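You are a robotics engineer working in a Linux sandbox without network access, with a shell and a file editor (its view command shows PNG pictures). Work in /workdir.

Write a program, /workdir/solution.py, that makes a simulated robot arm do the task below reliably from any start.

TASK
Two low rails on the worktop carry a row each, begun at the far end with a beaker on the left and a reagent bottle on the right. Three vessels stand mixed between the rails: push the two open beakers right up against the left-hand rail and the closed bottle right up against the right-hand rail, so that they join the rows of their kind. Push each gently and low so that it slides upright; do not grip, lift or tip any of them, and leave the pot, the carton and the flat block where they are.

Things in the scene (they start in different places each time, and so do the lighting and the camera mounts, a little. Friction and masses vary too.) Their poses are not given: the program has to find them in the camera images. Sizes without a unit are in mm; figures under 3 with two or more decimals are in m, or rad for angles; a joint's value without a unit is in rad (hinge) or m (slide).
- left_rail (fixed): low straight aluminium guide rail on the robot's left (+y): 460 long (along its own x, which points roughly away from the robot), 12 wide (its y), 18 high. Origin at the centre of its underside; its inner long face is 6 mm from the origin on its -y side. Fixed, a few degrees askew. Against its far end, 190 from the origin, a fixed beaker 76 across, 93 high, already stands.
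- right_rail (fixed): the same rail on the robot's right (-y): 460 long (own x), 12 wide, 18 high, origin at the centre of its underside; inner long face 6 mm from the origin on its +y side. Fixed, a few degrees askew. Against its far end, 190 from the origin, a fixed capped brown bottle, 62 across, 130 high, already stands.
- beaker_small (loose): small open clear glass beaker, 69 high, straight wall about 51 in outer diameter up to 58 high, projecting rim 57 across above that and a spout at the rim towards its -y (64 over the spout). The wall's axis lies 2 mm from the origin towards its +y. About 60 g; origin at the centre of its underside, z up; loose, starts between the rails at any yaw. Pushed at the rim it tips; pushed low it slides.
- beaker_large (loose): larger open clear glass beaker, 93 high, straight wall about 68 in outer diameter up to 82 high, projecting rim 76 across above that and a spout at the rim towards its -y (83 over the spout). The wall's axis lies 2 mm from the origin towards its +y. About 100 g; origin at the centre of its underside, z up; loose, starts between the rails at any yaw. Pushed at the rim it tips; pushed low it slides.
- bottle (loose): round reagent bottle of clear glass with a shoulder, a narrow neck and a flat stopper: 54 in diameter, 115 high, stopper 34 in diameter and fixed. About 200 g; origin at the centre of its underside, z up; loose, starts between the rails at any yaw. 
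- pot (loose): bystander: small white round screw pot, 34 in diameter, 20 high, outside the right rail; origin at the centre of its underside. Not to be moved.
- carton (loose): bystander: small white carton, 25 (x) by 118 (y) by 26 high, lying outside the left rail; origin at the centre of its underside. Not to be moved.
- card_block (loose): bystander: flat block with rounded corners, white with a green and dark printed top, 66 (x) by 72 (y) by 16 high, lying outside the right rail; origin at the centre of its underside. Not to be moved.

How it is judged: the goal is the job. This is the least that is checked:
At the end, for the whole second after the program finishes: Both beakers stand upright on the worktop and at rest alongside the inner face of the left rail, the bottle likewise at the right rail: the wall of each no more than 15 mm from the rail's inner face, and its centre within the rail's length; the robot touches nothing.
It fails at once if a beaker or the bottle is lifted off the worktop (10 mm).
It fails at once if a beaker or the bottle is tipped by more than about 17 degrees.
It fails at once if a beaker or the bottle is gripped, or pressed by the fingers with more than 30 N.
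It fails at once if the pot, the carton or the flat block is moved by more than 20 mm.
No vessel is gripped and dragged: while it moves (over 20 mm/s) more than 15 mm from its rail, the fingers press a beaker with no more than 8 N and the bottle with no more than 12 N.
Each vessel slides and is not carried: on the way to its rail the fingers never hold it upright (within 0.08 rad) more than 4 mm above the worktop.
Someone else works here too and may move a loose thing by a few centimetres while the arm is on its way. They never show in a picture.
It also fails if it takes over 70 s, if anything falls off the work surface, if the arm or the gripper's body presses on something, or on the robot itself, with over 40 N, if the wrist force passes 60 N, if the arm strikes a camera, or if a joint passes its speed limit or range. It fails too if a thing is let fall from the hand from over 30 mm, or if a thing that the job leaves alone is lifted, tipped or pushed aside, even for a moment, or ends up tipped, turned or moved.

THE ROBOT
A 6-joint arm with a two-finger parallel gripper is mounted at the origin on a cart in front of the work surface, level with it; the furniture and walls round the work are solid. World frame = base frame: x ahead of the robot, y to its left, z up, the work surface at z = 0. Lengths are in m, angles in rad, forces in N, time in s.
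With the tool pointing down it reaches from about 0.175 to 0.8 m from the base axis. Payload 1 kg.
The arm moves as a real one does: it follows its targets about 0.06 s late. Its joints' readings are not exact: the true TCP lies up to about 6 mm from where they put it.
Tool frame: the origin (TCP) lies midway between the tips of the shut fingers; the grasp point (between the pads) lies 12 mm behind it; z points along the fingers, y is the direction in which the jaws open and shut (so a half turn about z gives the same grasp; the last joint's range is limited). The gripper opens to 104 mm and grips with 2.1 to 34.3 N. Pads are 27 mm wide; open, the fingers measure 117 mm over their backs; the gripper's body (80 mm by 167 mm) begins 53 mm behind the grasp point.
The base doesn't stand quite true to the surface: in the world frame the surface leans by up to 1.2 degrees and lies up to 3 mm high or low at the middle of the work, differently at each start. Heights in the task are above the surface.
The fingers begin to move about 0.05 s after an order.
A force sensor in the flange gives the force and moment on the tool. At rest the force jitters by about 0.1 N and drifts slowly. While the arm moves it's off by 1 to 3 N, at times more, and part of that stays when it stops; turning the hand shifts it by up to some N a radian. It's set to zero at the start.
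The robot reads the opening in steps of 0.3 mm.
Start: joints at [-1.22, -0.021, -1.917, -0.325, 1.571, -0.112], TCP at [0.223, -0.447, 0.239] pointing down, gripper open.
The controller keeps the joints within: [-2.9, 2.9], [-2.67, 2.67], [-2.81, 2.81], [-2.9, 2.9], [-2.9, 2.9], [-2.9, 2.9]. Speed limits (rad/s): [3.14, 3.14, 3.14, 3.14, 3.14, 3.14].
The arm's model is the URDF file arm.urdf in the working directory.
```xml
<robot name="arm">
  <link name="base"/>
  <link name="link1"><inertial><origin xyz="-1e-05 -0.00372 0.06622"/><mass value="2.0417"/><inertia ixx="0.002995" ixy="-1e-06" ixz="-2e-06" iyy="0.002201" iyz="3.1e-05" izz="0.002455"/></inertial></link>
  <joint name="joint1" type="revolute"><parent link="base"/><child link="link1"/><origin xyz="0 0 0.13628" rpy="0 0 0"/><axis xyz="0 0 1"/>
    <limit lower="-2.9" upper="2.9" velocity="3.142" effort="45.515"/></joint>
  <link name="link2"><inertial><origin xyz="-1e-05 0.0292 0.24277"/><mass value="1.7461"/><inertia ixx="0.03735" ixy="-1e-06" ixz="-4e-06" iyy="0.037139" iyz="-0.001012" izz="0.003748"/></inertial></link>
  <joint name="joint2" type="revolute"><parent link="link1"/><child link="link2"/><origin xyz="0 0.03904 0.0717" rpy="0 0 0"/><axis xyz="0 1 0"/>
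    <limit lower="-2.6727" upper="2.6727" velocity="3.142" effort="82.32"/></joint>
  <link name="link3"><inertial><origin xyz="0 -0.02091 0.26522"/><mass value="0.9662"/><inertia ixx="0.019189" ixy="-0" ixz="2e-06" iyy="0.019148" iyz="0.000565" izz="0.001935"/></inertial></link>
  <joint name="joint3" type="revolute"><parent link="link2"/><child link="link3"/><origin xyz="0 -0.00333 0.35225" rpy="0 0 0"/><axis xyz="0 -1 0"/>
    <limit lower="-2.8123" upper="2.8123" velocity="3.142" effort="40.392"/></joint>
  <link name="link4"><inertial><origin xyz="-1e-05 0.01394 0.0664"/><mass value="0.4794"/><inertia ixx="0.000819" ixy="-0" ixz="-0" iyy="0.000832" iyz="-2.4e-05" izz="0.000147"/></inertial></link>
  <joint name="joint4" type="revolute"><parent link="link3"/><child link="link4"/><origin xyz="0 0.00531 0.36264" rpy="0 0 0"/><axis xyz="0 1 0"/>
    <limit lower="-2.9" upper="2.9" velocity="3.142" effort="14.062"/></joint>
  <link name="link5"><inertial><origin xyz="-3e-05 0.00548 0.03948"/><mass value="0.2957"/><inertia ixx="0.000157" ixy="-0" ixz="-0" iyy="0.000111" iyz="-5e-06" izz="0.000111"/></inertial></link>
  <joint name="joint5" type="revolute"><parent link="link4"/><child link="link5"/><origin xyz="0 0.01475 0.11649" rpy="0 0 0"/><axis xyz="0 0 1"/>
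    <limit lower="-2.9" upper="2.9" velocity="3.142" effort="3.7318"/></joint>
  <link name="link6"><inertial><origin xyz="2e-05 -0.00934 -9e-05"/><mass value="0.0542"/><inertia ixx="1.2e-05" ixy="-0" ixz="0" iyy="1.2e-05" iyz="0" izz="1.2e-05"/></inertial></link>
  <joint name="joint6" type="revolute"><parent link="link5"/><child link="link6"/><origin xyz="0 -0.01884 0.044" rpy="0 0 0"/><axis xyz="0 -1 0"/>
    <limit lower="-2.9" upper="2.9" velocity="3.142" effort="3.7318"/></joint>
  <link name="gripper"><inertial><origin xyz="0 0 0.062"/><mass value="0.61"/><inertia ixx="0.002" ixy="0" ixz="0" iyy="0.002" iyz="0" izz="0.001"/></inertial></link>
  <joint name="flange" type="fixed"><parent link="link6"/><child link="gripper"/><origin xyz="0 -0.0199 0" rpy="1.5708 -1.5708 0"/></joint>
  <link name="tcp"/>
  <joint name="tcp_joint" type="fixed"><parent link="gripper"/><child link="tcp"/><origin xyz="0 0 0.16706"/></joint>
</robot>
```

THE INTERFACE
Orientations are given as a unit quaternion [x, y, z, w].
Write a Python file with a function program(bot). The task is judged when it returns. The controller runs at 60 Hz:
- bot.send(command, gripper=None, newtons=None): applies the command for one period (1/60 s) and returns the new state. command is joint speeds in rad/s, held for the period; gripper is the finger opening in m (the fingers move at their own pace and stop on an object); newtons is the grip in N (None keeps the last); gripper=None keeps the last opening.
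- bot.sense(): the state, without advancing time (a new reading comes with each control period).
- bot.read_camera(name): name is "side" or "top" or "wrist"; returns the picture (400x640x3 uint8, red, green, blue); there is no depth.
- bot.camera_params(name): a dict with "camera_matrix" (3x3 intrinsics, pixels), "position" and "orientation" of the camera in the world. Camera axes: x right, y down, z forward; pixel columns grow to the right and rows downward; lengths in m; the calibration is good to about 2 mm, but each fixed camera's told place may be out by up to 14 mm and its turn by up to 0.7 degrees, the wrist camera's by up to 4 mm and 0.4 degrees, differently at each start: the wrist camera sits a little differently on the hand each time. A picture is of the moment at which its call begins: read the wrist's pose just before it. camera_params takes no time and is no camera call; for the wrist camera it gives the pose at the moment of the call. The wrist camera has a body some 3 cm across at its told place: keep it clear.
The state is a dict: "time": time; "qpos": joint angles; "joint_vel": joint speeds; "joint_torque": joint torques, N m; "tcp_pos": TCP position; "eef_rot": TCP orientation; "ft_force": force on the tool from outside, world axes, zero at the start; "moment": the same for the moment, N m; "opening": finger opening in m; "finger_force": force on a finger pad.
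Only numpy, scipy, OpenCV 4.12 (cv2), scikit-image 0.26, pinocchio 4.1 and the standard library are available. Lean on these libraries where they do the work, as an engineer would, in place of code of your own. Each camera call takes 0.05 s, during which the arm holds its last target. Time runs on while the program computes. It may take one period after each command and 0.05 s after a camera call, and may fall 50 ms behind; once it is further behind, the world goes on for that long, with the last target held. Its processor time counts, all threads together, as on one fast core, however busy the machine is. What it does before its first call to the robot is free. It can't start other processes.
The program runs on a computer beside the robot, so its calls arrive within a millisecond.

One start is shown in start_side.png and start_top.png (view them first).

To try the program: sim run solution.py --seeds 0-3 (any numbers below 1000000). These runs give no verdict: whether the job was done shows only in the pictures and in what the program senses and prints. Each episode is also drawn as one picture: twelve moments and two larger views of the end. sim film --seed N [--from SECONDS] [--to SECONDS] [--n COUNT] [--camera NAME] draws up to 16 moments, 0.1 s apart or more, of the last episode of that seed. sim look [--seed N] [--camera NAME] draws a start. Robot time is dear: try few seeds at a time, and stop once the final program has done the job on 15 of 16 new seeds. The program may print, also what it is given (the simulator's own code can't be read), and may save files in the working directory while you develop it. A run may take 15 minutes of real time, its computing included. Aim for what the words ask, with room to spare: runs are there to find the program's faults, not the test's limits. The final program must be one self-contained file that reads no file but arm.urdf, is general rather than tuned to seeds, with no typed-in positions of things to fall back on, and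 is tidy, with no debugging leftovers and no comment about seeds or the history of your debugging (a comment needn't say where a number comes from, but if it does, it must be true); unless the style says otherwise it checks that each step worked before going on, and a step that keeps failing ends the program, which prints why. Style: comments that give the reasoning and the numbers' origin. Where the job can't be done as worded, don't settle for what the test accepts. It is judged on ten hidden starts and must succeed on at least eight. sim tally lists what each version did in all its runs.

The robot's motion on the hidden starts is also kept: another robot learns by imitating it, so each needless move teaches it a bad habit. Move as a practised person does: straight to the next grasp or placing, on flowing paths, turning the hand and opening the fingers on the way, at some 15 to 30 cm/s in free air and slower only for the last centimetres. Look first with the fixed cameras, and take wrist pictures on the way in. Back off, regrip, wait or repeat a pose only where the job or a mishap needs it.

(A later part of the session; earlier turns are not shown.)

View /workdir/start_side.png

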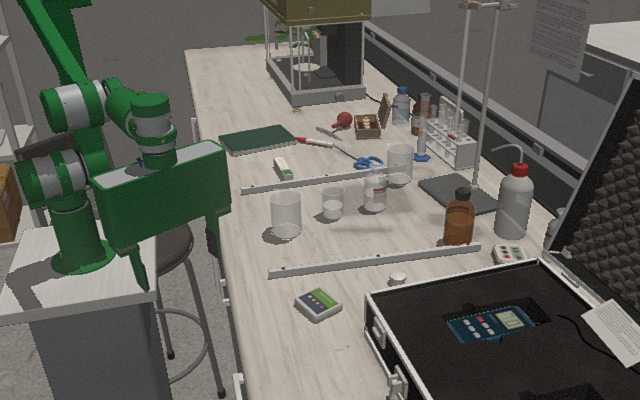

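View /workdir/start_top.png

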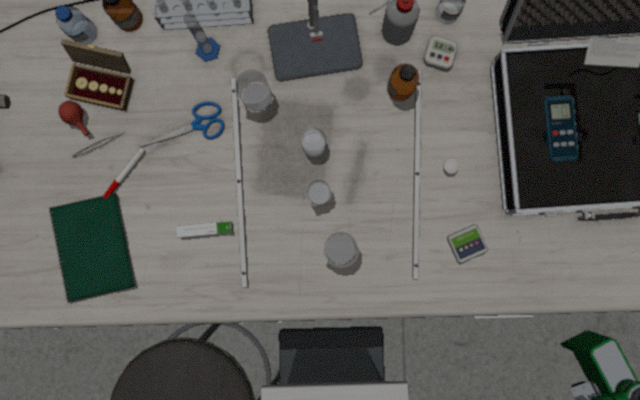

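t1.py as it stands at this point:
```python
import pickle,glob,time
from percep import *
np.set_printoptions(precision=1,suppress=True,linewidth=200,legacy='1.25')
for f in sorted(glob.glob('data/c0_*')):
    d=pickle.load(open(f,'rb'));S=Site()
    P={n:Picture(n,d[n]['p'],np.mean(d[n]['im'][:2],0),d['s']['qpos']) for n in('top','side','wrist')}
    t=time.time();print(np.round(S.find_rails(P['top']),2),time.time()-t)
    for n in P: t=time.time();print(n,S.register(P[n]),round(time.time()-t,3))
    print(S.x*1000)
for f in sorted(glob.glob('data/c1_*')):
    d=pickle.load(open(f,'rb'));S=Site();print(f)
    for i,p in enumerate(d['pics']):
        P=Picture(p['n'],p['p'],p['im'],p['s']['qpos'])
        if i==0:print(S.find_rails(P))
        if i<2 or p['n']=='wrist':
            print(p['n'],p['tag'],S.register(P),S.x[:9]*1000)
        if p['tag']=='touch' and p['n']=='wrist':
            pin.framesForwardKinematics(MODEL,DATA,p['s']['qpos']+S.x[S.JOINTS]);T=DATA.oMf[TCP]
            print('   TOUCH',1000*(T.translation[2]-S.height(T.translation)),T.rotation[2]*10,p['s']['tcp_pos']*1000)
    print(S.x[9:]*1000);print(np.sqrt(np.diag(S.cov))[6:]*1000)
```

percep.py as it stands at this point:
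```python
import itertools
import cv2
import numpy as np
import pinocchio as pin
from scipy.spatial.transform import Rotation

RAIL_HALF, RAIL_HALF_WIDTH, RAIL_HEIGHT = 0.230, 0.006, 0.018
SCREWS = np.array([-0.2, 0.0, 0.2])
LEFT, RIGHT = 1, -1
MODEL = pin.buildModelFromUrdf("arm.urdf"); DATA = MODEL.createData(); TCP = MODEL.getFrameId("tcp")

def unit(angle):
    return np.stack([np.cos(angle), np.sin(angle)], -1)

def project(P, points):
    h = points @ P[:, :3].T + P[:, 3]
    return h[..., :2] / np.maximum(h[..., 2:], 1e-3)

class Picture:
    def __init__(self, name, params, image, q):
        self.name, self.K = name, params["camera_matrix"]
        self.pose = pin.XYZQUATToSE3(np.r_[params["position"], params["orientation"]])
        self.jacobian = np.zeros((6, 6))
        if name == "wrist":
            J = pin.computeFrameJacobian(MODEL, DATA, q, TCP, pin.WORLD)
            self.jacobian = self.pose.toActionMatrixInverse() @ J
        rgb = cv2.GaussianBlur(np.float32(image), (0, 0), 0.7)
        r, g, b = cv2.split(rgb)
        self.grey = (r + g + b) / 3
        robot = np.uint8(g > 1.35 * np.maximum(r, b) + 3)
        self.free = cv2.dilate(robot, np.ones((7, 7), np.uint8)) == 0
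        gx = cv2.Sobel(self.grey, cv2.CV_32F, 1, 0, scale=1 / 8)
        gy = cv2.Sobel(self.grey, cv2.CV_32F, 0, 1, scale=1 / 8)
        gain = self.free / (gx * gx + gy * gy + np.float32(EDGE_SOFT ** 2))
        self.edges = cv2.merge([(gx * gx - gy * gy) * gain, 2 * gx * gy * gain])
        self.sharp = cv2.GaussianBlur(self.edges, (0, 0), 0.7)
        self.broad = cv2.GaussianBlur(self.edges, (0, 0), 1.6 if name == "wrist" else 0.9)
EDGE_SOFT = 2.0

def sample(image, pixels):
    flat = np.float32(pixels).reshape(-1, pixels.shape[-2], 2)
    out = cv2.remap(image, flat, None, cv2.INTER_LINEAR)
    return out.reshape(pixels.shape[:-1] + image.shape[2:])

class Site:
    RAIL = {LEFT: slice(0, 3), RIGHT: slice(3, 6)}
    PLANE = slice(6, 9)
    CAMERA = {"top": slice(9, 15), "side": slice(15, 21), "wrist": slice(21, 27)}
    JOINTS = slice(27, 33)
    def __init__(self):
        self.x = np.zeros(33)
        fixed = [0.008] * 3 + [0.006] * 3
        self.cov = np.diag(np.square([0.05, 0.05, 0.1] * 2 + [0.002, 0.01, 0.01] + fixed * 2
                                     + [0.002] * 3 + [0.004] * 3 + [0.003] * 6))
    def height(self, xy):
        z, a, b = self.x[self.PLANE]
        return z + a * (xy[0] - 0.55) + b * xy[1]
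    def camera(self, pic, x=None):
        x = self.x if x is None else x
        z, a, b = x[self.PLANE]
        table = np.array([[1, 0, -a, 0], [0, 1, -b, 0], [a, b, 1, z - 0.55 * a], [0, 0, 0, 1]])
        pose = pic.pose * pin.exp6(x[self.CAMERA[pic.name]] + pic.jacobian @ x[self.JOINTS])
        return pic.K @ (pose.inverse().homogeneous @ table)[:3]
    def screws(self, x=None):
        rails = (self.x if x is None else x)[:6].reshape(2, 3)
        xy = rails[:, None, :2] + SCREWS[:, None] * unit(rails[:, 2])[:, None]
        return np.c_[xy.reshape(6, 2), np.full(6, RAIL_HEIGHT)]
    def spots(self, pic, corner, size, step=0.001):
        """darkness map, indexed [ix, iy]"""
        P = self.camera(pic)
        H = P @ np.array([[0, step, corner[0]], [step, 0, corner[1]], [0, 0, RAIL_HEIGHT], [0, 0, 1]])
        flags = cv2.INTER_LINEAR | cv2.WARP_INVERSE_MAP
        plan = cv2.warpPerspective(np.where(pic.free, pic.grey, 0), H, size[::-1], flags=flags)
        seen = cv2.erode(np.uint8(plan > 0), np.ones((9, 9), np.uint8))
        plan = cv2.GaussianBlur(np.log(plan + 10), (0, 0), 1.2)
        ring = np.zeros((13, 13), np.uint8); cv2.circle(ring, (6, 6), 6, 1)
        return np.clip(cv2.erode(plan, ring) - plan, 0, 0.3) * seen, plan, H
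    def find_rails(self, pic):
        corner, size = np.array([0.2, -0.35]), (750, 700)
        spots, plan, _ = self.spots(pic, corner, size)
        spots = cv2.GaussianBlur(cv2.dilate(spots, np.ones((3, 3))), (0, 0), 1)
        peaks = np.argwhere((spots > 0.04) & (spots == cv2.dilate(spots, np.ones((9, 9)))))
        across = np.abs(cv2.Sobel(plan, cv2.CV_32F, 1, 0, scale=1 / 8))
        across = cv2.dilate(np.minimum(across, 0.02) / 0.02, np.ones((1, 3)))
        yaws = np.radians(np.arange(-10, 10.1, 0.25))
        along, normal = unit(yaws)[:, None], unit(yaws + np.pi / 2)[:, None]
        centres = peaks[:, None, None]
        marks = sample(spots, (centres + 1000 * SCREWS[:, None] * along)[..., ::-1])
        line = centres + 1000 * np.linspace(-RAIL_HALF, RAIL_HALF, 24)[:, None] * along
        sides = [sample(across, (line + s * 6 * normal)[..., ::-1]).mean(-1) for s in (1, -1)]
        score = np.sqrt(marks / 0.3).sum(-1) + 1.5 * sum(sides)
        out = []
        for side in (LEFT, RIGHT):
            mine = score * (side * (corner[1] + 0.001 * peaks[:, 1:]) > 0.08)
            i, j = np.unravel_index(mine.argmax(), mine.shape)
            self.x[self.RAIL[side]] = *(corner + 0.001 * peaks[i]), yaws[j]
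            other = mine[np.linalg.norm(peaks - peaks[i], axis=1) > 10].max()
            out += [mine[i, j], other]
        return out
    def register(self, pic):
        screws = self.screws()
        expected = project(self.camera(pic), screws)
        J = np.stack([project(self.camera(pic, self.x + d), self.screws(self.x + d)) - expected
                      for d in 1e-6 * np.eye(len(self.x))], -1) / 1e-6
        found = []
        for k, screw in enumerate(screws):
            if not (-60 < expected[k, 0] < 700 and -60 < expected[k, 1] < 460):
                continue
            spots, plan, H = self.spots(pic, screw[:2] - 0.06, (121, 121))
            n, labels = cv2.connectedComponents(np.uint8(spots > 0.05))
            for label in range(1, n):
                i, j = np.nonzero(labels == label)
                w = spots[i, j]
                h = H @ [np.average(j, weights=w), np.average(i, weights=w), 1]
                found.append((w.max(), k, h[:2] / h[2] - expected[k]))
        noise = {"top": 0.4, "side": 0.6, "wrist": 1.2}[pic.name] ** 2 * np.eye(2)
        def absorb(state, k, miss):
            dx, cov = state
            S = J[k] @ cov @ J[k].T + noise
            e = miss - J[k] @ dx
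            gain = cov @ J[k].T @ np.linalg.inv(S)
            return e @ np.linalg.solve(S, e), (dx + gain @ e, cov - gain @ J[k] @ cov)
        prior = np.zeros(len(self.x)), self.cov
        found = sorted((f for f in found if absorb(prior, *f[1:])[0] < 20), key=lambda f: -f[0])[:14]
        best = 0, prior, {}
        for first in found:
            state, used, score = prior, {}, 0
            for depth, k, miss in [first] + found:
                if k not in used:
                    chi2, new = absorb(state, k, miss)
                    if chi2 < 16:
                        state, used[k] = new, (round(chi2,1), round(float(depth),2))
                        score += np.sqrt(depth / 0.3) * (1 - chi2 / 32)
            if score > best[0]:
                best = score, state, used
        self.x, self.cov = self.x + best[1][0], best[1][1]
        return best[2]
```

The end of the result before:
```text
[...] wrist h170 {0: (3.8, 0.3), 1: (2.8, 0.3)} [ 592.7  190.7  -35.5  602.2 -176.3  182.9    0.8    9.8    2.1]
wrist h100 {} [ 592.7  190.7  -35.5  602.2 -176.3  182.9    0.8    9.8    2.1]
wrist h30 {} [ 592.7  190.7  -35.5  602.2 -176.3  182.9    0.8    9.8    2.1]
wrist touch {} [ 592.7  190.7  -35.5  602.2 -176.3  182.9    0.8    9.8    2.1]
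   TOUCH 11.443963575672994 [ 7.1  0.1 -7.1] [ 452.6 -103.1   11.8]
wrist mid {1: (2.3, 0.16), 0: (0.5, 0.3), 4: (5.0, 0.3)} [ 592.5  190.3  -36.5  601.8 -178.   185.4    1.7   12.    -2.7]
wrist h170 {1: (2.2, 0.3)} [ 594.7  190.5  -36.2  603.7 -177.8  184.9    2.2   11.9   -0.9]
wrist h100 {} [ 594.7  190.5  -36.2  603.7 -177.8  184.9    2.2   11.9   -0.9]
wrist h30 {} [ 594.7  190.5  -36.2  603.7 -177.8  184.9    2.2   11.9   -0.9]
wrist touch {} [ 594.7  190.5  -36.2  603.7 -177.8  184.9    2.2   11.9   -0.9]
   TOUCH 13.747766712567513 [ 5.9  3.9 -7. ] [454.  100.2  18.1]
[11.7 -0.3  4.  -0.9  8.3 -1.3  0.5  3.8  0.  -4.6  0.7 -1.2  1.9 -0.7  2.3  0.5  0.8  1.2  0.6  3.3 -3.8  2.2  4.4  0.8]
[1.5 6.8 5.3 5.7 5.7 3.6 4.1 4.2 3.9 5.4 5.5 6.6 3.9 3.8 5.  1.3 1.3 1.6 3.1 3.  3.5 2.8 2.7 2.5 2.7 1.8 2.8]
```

```bash
cd /workdir; cat > t2.py <<'E'
import pickle,glob,time
from percep import *
rows=[]
for f in sorted(glob.glob('data/c1_*')):
    d=pickle.load(open(f,'rb'));S=Site();r=[]
    for p in d['pics'][:2]+[p for p in d['pics'] if p['tag']=='mid'][:1]:
        P=Picture(p['n'],p['p'],p['im'],p['s']['qpos'])
        s,plan,_=S.spots(P,np.array([.3,-.3]),(600,600))
        g=np.clip(np.exp(plan)*1.2,0,255);im=np.dstack([g,g,g]);
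        pk=np.argwhere((s>.08)&(s==cv2.dilate(s,np.ones((9,9)))))
        for i,j in pk: cv2.circle(im,(int(j),int(i)),8,(0,0,255),1);cv2.putText(im,'%d,%d:%.2f'%(i+300,j-300,s[i,j]),(int(j)-40,int(i)-10),0,.35,(255,0,0))
        r.append(im)
    rows.append(np.hstack(r))
cv2.imwrite('t.png',np.uint8(np.vstack(rows)))
E
python t2.py
```

View /workdir/t.png

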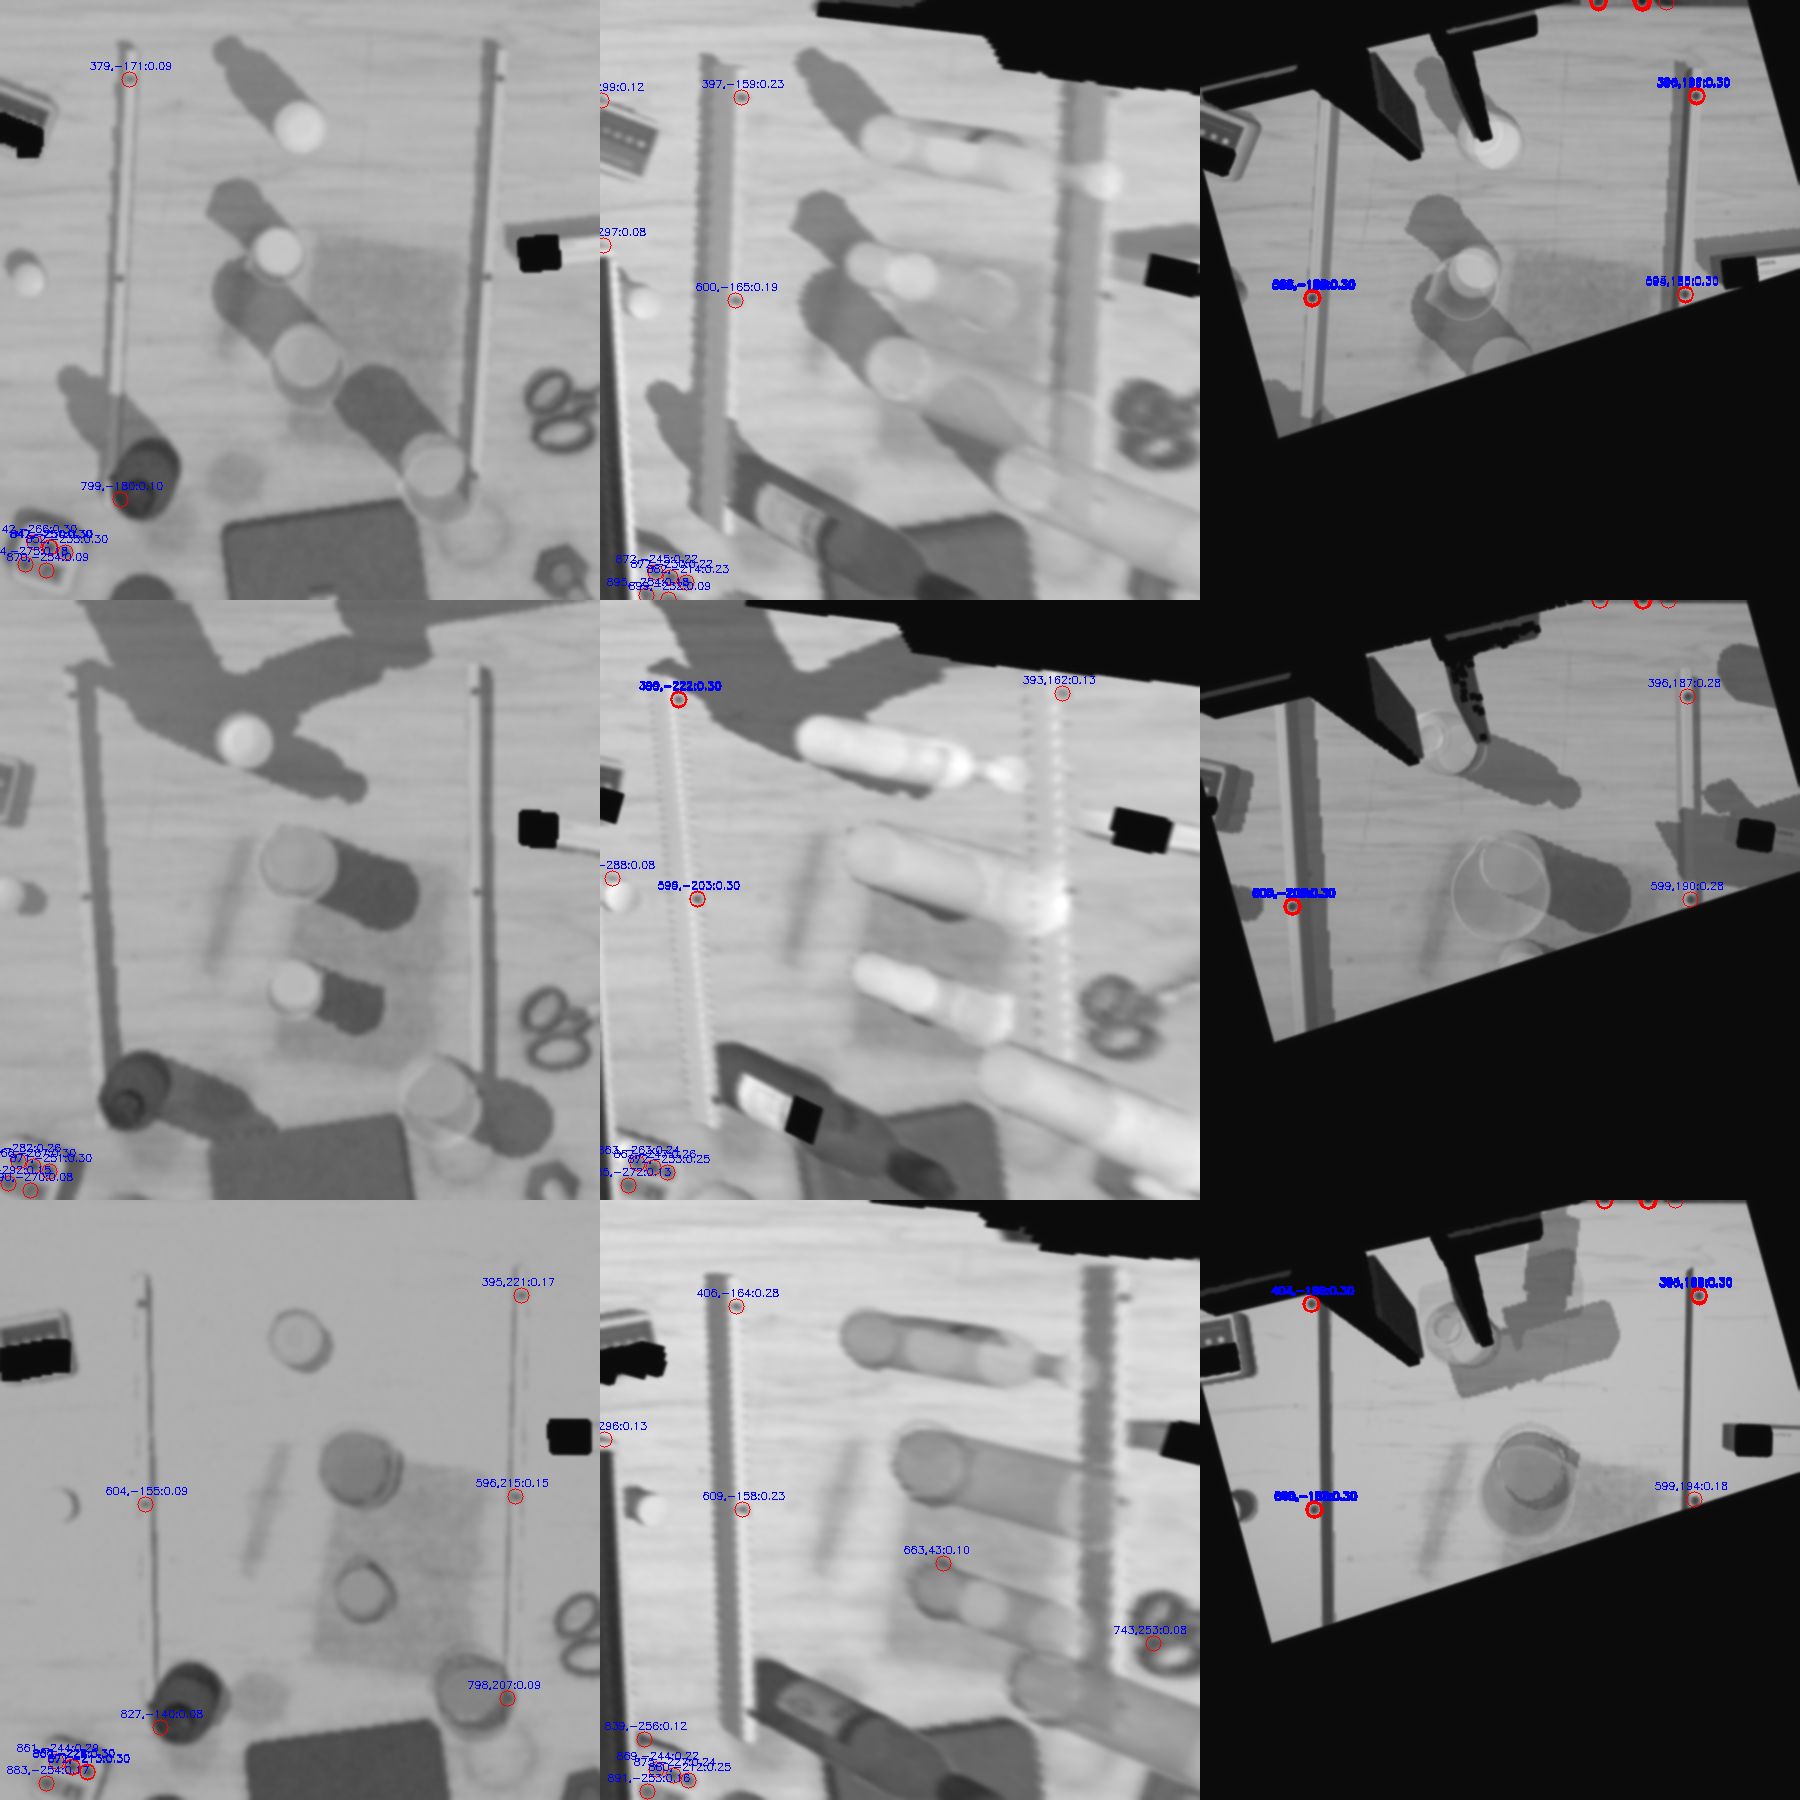

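```bash
cd /workdir; python - <<'E'
s=open('percep.py').read()
s=s.replace('''        seen = cv2.erode(np.uint8(plan > 0), np.ones((9, 9), np.uint8))''','''        seen = cv2.erode(np.uint8(plan > 0), np.ones((13, 9), np.uint8))''')
s=s.replace('''        ring = np.zeros((13, 13), np.uint8); cv2.circle(ring, (6, 6), 6, 1)
        return np.clip(cv2.erode(plan, ring) - plan, 0, 0.3) * seen, plan, H''','''        dip = np.maximum(np.minimum(np.roll(plan, 7, 0), np.roll(plan, -7, 0)) - plan, 0)
        beside = np.maximum(np.roll(dip, 11, 1), np.roll(dip, -11, 1))
        return np.maximum(dip - beside, 0) * seen, plan, H''')
s=s.replace("spots = cv2.GaussianBlur(cv2.dilate(spots, np.ones((3, 3))), (0, 0), 1)\n        peaks = np.argwhere((spots > 0.04) & (spots == cv2.dilate(spots, np.ones((9, 9)))))",
"peaks = np.argwhere((spots > 0.05) & (spots == cv2.dilate(spots, np.ones((9, 9)))))\n        spots = np.minimum(cv2.dilate(spots, np.ones((5, 3))), 0.2)")
s=s.replace("np.sqrt(marks / 0.3).sum(-1) + 1.5 * sum(sides)","(marks / 0.2).sum(-1) + 2 * sum(sides)")
s=s.replace('''            n, labels = cv2.connectedComponents(np.uint8(spots > 0.05))
            for label in range(1, n):
                i, j = np.nonzero(labels == label)
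                w = spots[i, j]
                h = H @ [np.average(j, weights=w), np.average(i, weights=w), 1]
                found.append((w.max(), k, h[:2] / h[2] - expected[k]))''','''            spots = cv2.GaussianBlur(spots, (0, 0), 1)
            peaks = (spots > 0.05) & (spots == cv2.dilate(spots, np.ones((11, 11))))
            for i, j in np.argwhere(peaks[10:-10, 10:-10]) + 10:
                m = cv2.moments(np.maximum(spots[i - 4:i + 5, j - 4:j + 5] - spots[i, j] / 2, 0))
                h = H @ [j - 4 + m["m10"] / m["m00"], i - 4 + m["m01"] / m["m00"], 1]
                found.append((min(spots[i, j], 0.3), k, h[:2] / h[2] - expected[k]))''')
open('percep.py','w').write(s)
E
python t1.py
```

```text
[6.3 4.6 6.5 4.2] 0.021151065826416016
top {0: (0.0, 0.3), 1: (0.0, 0.3), 3: (0.0, 0.3), 4: (0.0, 0.3), 5: (3.3, 0.28), 2: (0.6, 0.22)} 0.007
side {3: (0.6, 0.3), 4: (3.0, 0.3), 5: (1.1, 0.3), 1: (2.7, 0.15)} 0.008
wrist {3: (0.0, 0.3)} 0.002
[ 594.3  181.8   13.5  593.9 -191.2  -47.9   -0.2   17.7   -2.5   -4.7   -1.5    4.9   -0.8   -4.     0.8   -1.4   -5.5   -8.7    3.2   -3.8    3.7   -0.    -0.1    0.     0.1   -0.1    0.1   -0.
   -0.     0.1   -0.1    0.     0.1]
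[7.  5.3 6.6 4.4] 0.009419441223144531
top {4: (0.0, 0.3), 0: (0.0, 0.3), 1: (0.8, 0.3), 3: (0.0, 0.3), 5: (0.1, 0.3), 2: (0.5, 0.23)} 0.007
side {2: (0.8, 0.11), 0: (0.1, 0.3), 3: (1.9, 0.3), 4: (0.5, 0.3), 5: (0.4, 0.3), 1: (0.2, 0.23)} 0.007
wrist {3: (0.3, 0.3)} 0.002
[ 604.9  188.5  -75.   606.  -174.9   25.2    0.3   -2.4   13.2   -2.2    2.     6.3   -2.5   -1.5   -4.    -0.6   -4.8   -0.9   -0.2    5.1   -0.4    0.    -0.3    0.1    0.6    0.1    0.3   -0.2
    0.     0.2   -0.3   -0.1    0.2]
[6.2 4.3 5.8 4. ] 0.010349512100219727
top {4: (0.0, 0.29), 0: (0.0, 0.3), 3: (0.6, 0.3), 1: (0.0, 0.28), 5: (0.3, 0.27), 2: (1.0, 0.19)} 0.006
side {1: (3.5, 0.19), 3: (0.1, 0.3), 4: (2.2, 0.3), 5: (0.1, 0.3), 0: (1.2, 0.25)} 0.007
wrist {3: (0.2, 0.3)} 0.002
[ 602.1  203.9   56.6  599.1 -184.1  -15.2   -0.5  -11.2    2.6    5.6   -6.1   -4.4    4.2    4.2    0.7   -4.3   -6.3    1.7    4.9   -1.8   -4.4    0.2    0.1    0.1   -0.2    0.4   -0.2   -0.1
    0.1   -0.2    0.1   -0.2   -0.2]
[6.7 5.4 6.8 4.8] 0.011058568954467773
top {4: (0.0, 0.3), 3: (0.2, 0.3), 1: (0.0, 0.28), 0: (0.7, 0.27), 2: (1.6, 0.25), 5: (1.5, 0.21)} 0.007
side {2: (0.9, 0.1), 3: (2.0, 0.3), 4: (0.6, 0.3), 5: (0.4, 0.3), 0: (0.4, 0.3), 1: (0.2, 0.24)} 0.007
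wrist {3: (2.1, 0.3)} 0.002
[ 596.1  187.4  -58.2  602.5 -180.6  -61.7   -0.1   10.2   13.2    0.8    3.8    7.5   -5.    -0.2   -3.8   -5.     1.2   -5.5   -5.8    0.4    2.1   -0.7    0.1   -0.5   -0.4   -1.7    0.2    0.5
   -0.3    0.3    0.1    1.     0.3]
data/c1_4.pkl
[6.180657, 4.2398396, 6.8192987, 4.706933]
top start {4: (0.0, 0.29), 0: (0.0, 0.3), 1: (0.2, 0.3), 3: (0.0, 0.3), 5: (1.5, 0.25), 2: (0.3, 0.21)} [ 576.7  187.7  -65.9  578.  -179.6  -49.1   -0.1    1.    -1.9]
side start {5: (2.2, 0.07), 3: (1.2, 0.3), 4: (1.1, 0.3), 1: (0.2, 0.19)} [ 585.6  190.6  -61.8  588.5 -176.7  -43.6    0.     7.7   -3.6]
wrist h170 {0: (3.5, 0.3), 1: (0.3, 0.3)} [ 594.3  184.3  -62.5  596.7 -183.   -44.8   -0.8   10.3   -6.4]
wrist h100 {1: (1.8, 0.3)} [ 594.7  183.9  -62.9  596.9 -183.4  -45.3   -1.1    9.2   -6.7]
wrist h30 {} [ 594.7  183.9  -62.9  596.9 -183.4  -45.3   -1.1    9.2   -6.7]
wrist touch {} [ 594.7  183.9  -62.9  596.9 -183.4  -45.3   -1.1    9.2   -6.7]
   TOUCH 9.742331716018763 [ 7.1  0.  -7.1] [ 451.  -101.6    8.3]
wrist mid {0: (0.5, 0.3), 1: (0.6, 0.3), 4: (2.7, 0.3)} [ 594.   185.6  -63.1  596.3 -182.3  -44.7   -0.7    9.4  -10.1]
wrist h170 {1: (3.0, 0.3), 3: (0.1, 0.3)} [ 594.3  188.7  -62.3  596.5 -179.1  -45.    -1.1    9.2   -9.4]
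wrist h100 {3: (0.1, 0.3)} [ 594.2  188.7  -62.5  596.4 -179.2  -45.1   -1.1    9.6   -9. ]
wrist h30 {3: (1.4, 0.3)} [ 594.6  188.5  -62.7  596.9 -179.6  -44.9   -1.2    9.7   -8.9]
wrist touch {3: (0.4, 0.13)} [ 594.5  188.5  -62.8  596.8 -179.6  -44.9   -1.2   10.1   -8.6]
   TOUCH 14.239820711537513 [ 5.9  4.  -7.1] [451.8  99.4  13.2]
[-0.4 -9.7 -1.7  6.1 -0.3 -3.2  0.1  3.4 -0.7 -4.2  1.9  2.6 -0.6 -2.5  0.4  3.2 -1.5 -0.2  0.2  0.7 -3.7  1.8  3.7  0.2]
[1.4 4.8 3.8 5.6 5.5 2.8 4.2 4.1 3.7 4.9 4.9 4.5 3.7 3.8 4.7 1.3 1.2 1.6 3.  2.9 3.3 2.7 2.7 2.3 2.5 1.6 2.7]
data/c1_5.pkl
[6.0265503, 4.4566555, 5.586708, 3.8770213]
top start {4: (0.0, 0.24), 0: (0.0, 0.3), 1: (0.2, 0.29), 3: (1.5, 0.25), 5: (3.0, 0.17), 2: (3.1, 0.11)} [ 589.8  182.    14.6  594.5 -206.6   70.2    0.5    1.7  -12. ]
side start {3: (0.1, 0.3), 4: (1.0, 0.3), 5: (0.6, 0.3), 0: (1.1, 0.22), 1: (0.1, 0.14)} [ 592.4  186.9   15.   597.2 -201.6   73.3    0.2   10.4  -14.6]
wrist h170 {0: (0.1, 0.3), 1: (0.8, 0.3)} [ 594.2  185.6   15.   599.  -202.9   73.2    0.7   11.3  -14.1]
wrist h100 {0: (3.1, 0.09)} [ 593.7  185.1   15.7  598.8 -203.5   73.9    0.3   13.2  -14.8]
wrist h30 {} [ 593.7  185.1   15.7  598.8 -203.5   73.9    0.3   13.2  -14.8]
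wrist touch {} [ 593.7  185.1   15.7  598.8 -203.5   73.9    0.3   13.2  -14.8]
   TOUCH 10.996253303964508 [ 7.   0.  -7.1] [ 452.4 -102.8   12.2]
wrist mid {0: (3.4, 0.3), 1: (2.5, 0.3), 4: (2.1, 0.3)} [ 595.1  187.4   12.4  599.8 -201.5   73.     0.8   13.5  -16.5]
wrist h170 {1: (0.8, 0.3), 3: (0.5, 0.3)} [ 595.9  187.8   12.4  600.3 -200.9   72.1    1.2   13.2  -15.8]
wrist h100 {3: (0.1, 0.3)} [ 595.8  187.9   12.5  600.2 -200.8   72.     1.2   13.1  -16. ]
wrist h30 {} [ 595.8  187.9   12.5  600.2 -200.8   72.     1.2   13.1  -16. ]
wrist touch {} [ 595.8  187.9   12.5  600.2 -200.8   72.     1.2   13.1  -16. ]
   TOUCH 14.917813143102702 [ 5.9  3.9 -7. ] [453.6  99.9  15.7]
[-3.4 -2.4  6.6  1.2 -6.   0.7  0.4 -4.3 -4.   2.   0.1  2.4  2.1 -0.3  1.9  2.5  0.7  0.5  0.2  2.4 -3.5  1.9  2.   0.5]
[1.4 5.  3.6 5.6 5.6 2.9 4.1 4.1 3.6 4.8 5.  4.2 3.7 3.6 4.5 1.2 1.2 1.6 3.  2.9 3.4 2.7 2.7 2.4 2.5 1.7 2.7]
data/c1_6.pkl
[5.816473, 4.0534873, 5.6720934, 3.94089]
top start {4: (0.0, 0.28), 3: (0.3, 0.3), 0: (0.0, 0.3), 1: (0.5, 0.29), 5: (1.5, 0.28), 2: (0.2, 0.21)} [ 593.2  214.2  -27.9  601.2 -153.8   21.9    0.5    4.1    1. ]
side start {5: (0.4, 0.3), 3: (1.2, 0.3), 4: (0.7, 0.3), 0: (1.1, 0.28), 1: (0.1, 0.16)} [ 594.4  204.8  -26.2  603.5 -163.4   24.5    0.7    7.2    5.5]
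wrist h170 {1: (2.4, 0.3), 0: (3.1, 0.3)} [ 592.9  191.8  -25.6  602.  -176.2   25.1    0.8    8.     3.1]
wrist h100 {} [ 592.9  191.8  -25.6  602.  -176.2   25.1    0.8    8.     3.1]
wrist h30 {} [ 592.9  191.8  -25.6  602.  -176.2   25.1    0.8    8.     3.1]
wrist touch {} [ 592.9  191.8  -25.6  602.  -176.2   25.1    0.8    8.     3.1]
   TOUCH 11.5464690064296 [ 7.   0.1 -7.1] [ 452.6 -103.1   11.8]
wrist mid {1: (1.5, 0.09), 0: (1.2, 0.3), 3: (6.9, 0.3), 4: (0.7, 0.3)} [ 593.6  190.3  -28.   602.8 -178.5   26.4    2.1    6.3   -1.7]
wrist h170 {1: (1.3, 0.3), 3: (0.3, 0.3)} [ 595.2  190.1  -28.3  604.3 -178.7   25.5    2.5    7.     0.6]
wrist h100 {3: (0.2, 0.3)} [ 595.4  190.   -28.4  604.5 -178.9   25.6    2.5    7.3    0.9]
wrist h30 {} [ 595.4  190.   -28.4  604.5 -178.9   25.6    2.5    7.3    0.9]
wrist touch {} [ 595.4  190.   -28.4  604.5 -178.9   25.6    2.5    7.3    0.9]
   TOUCH 13.538482772563466 [ 5.9  3.9 -7.1] [454.  100.2  18.1]
[12.5 -2.5  4.7 -1.8  9.  -2.5  1.7  3.9 -3.7 -5.   0.9  0.2  1.6 -0.   2.4  2.3  1.   1.7  0.8  2.4 -3.2  1.2  4.3  1. ]
[1.4 5.  3.9 5.7 5.6 2.9 4.1 4.1 3.6 4.9 5.  4.3 3.7 3.6 4.6 1.3 1.2 1.6 2.9 2.9 3.3 2.7 2.7 2.4 2.6 1.7 2.7]
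```

```bash
cd /workdir; cat >> percep.py <<'E'

class Kind:
    def __init__(self, name, side, radius, reach, height, wall, rings):
        self.name, self.side, self.radius, self.reach, self.height = name, side, radius, reach, height
        angles = np.linspace(0, 2 * np.pi, 28, endpoint=False)
        self.points = np.vstack([np.c_[r * unit(angles), np.full(28, h)] for r, h in rings])
        self.tangents = np.tile(np.c_[unit(angles + np.pi / 2), np.zeros(28)], (len(rings), 1))
        self.wall = np.linspace(0.005, wall, 14)
    def outline(self, P, centres):
        eye = -np.linalg.solve(P[:, :3], P[:, 3])
        to_eye = eye[:2] - centres
        distance = np.linalg.norm(to_eye, axis=1, keepdims=True)
        spread = np.arccos(np.minimum(self.radius / (distance + 1e-9), 1))
        flanks = centres[:, None] + self.radius * unit(np.arctan2(to_eye[:, 1:], to_eye[:, :1]) + spread * [1, -1])
        P = np.float32(P)
        f = lambda xy: np.float32(xy) @ P[:, :2].T + P[:, 3]
        rings = f(centres)[:, None] + np.float32(self.points) @ P[:, :3].T
        walls = f(flanks)[:, :, None] + np.float32(self.wall)[:, None] * P[:, 2]
        h = np.concatenate([rings, walls.reshape(len(centres), -1, 3)], 1)
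        t = np.vstack([np.float32(self.tangents) @ P[:, :3].T, np.tile(P[:, 2], (2 * len(self.wall), 1))])
        pixels = h[..., :2] / np.maximum(h[..., 2:], 1e-3)
        dx, dy = t[:, 0] - pixels[..., 0] * t[:, 2], t[:, 1] - pixels[..., 1] * t[:, 2]
        weight = np.ones(dx.shape, np.float32)
        weight[:, len(self.points):] = np.clip(distance / self.radius - 1, 0, 1) * np.minimum(3*distance/eye[2], 1)
        return pixels, dx, dy, weight
    def match(self, P, edges, centres):
        pixels, dx, dy, weight = self.outline(P, centres)
        e = sample(edges, pixels)
        agree = (e[..., 0] * (dy * dy - dx * dx) - e[..., 1] * 2 * dx * dy) / (dx * dx + dy * dy + 1e-9)
        return (agree * weight).sum(1) / weight.sum(1)

KINDS = [Kind("small beaker", LEFT, 0.0255, 0.037, 0.069, 0.058, [(0.025, 0.002), (0.028, 0.068)]),
         Kind("large beaker", LEFT, 0.034, 0.047, 0.093, 0.082, [(0.0335, 0.002), (0.0375, 0.092)]),
         Kind("bottle", RIGHT, 0.027, 0.027, 0.115, 0.075, [(0.0265, 0.002), (0.017, 0.114)])]
def grid(centre, half, step):
    a = [np.arange(-h, h + step / 2, step) for h in np.broadcast_to(half, 2)]
    return centre + np.stack(np.meshgrid(*a, indexing="ij"), -1)
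E
cat > t3.py <<'E'
import pickle,glob,time
from percep import *
np.set_printoptions(precision=3,suppress=True,linewidth=200,legacy='1.25')
prof={}
for f in sorted(glob.glob('data/c1_*')):
    d=pickle.load(open(f,'rb'));S=Site();print(f);Ps=[]
    for i,p in enumerate(d['pics']):
        P=Picture(p['n'],p['p'],p['im'],p['s']['qpos']);P.im=p['im'];P.tag=p['tag']
        if i==0:S.find_rails(P)
        if i<2 or p['n']=='wrist': S.register(P);Ps.append(P)
    G=grid(np.array([.58,0]),(.2,.1),.002).reshape(-1,2)
    use=[P for P in Ps if P.tag in('h100','mid')]+Ps[:2]
    for k in KINDS:
        sc=np.array([k.match(S.camera(P),P.sharp,G) for P in use])
        b=sc.sum(0).argmax();c=G[b];print(k.name,c,sc[:,b],[(G[s.argmax()]-c)*1000 for s in sc])
        g=grid(c,.003,.0005).reshape(-1,2)
        # ring profile
        rs=np.arange(.005,.045,.0005);hs=np.arange(-.006,.125,.001);im=np.zeros((len(hs),len(rs)))
        W=[P for P in Ps if P.name=='wrist']
        for P in W:
            M=S.camera(P);s=k.match(M,P.sharp,g)
            if s.max()<.2:continue
            cc=g[s.argmax()]
            a=np.linspace(0,2*np.pi,60,endpoint=False)
            X=np.zeros((len(hs),len(rs),60,3));X[...,:2]=cc+rs[:,None,None]*unit(a);X[...,2]=hs[:,None,None]
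            px=project(M,X);dd=project(M,X+1e-4*np.c_[unit(a+np.pi/2),0*a])-px;dx,dy=dd[...,0],dd[...,1]
            e=sample(P.edges,px);im+=((e[...,0]*(dy*dy-dx*dx)-e[...,1]*2*dx*dy)/(dx*dx+dy*dy)).mean(-1)
        prof.setdefault(k.name,[]).append(im)
out=[]
for n,L in prof.items():
    for im in L:
        o=cv2.resize(cv2.applyColorMap(np.uint8(np.clip(im/im.max(),0,1)*255),cv2.COLORMAP_INFERNO)[::-1],None,fx=2.5,fy=5,interpolation=0)
        for h in range(0,125,10):cv2.putText(o,str(h),(0,int((124.5-h)*5)+3),0,.35,(255,255,255))
        for r in range(10,45,10):cv2.putText(o,'|%d'%r,(int((r-5)*5),10),0,.35,(255,255,255))
        out.append(o)
    im=sum(L);pk=np.argwhere((im==cv2.dilate(im,np.ones((7,7))))&(im>.4*im.max()));print(n,[(round(rs[j],4),round(hs[i],3),round(im[i,j]/im.max(),2)) for i,j in pk])
cv2.imwrite('t.png',np.hstack(out))
E
python t3.py
```

View /workdir/t.png

```text
data/c1_4.pkl
small beaker [0.444 0.   ] [0.521 0.541 0.355 0.683 0.413] [array([0., 0.]), array([0., 0.]), array([2., 0.]), array([0., 2.]), array([0., 0.])]
large beaker [0.676 0.008] [0.118 0.169 0.136 0.527 0.362] [array([-228.,   34.]), array([-100.,  -26.]), array([-210.,    8.]), array([-2.,  2.]), array([-2.,  0.])]
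bottle [0.444 0.   ] [0.575 0.457 0.412 0.65  0.576] [array([0., 0.]), array([0., 0.]), array([2., 2.]), array([2., 2.]), array([0., 0.])]
data/c1_5.pkl
small beaker [ 0.448 -0.042] [0.344 0.317 0.378 0.745 0.374] [array([0., 8.]), array([ 0., -2.]), array([0., 2.]), array([-2.,  0.]), array([ 0., -4.])]
large beaker [0.564 0.01 ] [0.613 0.582 0.493 0.528 0.29 ] [array([0., 2.]), array([0., 0.]), array([0., 0.]), array([-2., -2.]), array([-2.,  6.])]
bottle [ 0.446 -0.042] [0.444 0.268 0.556 0.719 0.415] [array([0., 0.]), array([ 2., -6.]), array([0., 0.]), array([-2., -2.]), array([ 0., -6.])]
data/c1_6.pkl
small beaker [ 0.44  -0.028] [0.422 0.377 0.367 0.665 0.478] [array([ 0., -2.]), array([0., 2.]), array([0., 4.]), array([-2.,  0.]), array([ 0., -2.])]
large beaker [0.564 0.03 ] [0.634 0.48  0.427 0.615 0.496] [array([0., 0.]), array([2., 0.]), array([2., 0.]), array([-2.,  2.]), array([ 0., -4.])]
bottle [ 0.438 -0.028] [0.514 0.431 0.435 0.506 0.574] [array([0., 0.]), array([0., 0.]), array([2., 2.]), array([-4., -2.]), array([ 2., -2.])]
small beaker [(0.0255, 0.002, 1.0), (0.0255, 0.041, 0.71), (0.027, 0.06, 0.49), (0.0275, 0.066, 0.5), (0.0255, 0.079, 0.53), (0.0095, 0.107, 0.51), (0.0165, 0.113, 0.41)]
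large beaker [(0.033, 0.002, 1.0), (0.034, 0.087, 0.43), (0.0375, 0.092, 0.51)]
bottle [(0.026, 0.002, 1.0), (0.0275, 0.027, 0.41), (0.026, 0.041, 0.77), (0.0275, 0.052, 0.41), (0.0275, 0.06, 0.56), (0.027, 0.066, 0.59), (0.025, 0.079, 0.65), (0.0095, 0.107, 0.62), (0.0165, 0.114, 0.57)]
```

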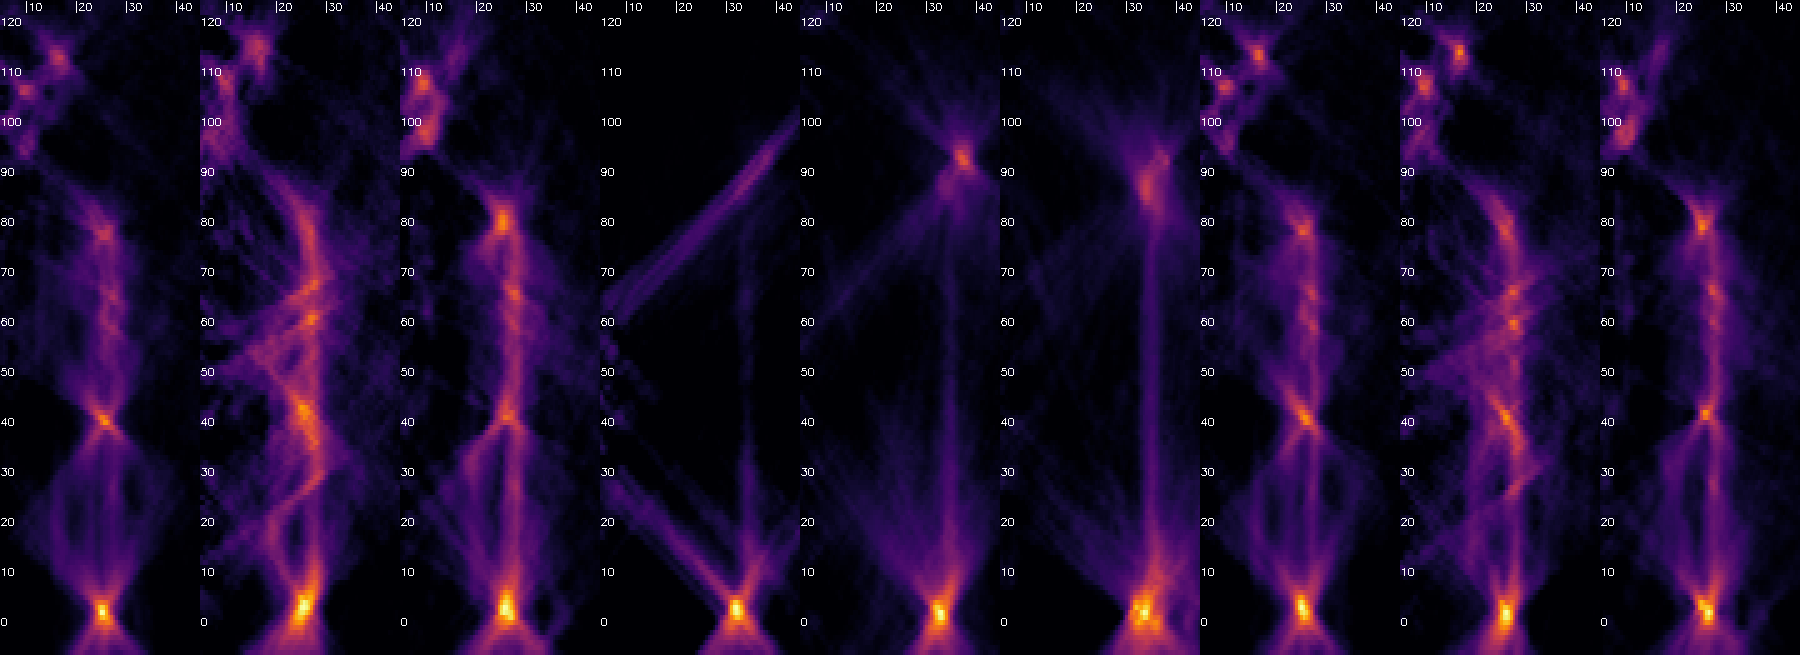

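```bash
cd /workdir; sed -i 's/        b=sc.sum(0).argmax()/        sc=sc*((G[:,0]>.52)|(k is not KINDS[0]))\n        b=sc.sum(0).argmax()/' t3.py; python t3.py | tail -3
python - <<'E'
import cv2,numpy as np
L=[cv2.imread(f'looks/side_{s}.png') for s in (4,6,8,11,15,17,20,23,24,25,32,33)]
L=[cv2.resize(l[140:270,240:440],None,fx=3,fy=3,interpolation=2) for l in L]
cv2.imwrite('s.png',np.vstack([np.hstack(L[i*3:i*3+3]) for i in range(4)]))
E
```

View /workdir/s.png

```text
small beaker [(0.0235, 0.0, 1.0), (0.017, 0.019, 0.42), (0.0245, 0.027, 0.92), (0.024, 0.063, 0.5), (0.028, 0.068, 0.77)]
large beaker [(0.033, 0.002, 1.0), (0.034, 0.087, 0.43), (0.0375, 0.092, 0.51)]
bottle [(0.026, 0.002, 1.0), (0.0275, 0.027, 0.41), (0.026, 0.041, 0.77), (0.0275, 0.052, 0.41), (0.0275, 0.06, 0.56), (0.027, 0.066, 0.59), (0.025, 0.079, 0.65), (0.0095, 0.107, 0.62), (0.0165, 0.114, 0.57)]
```

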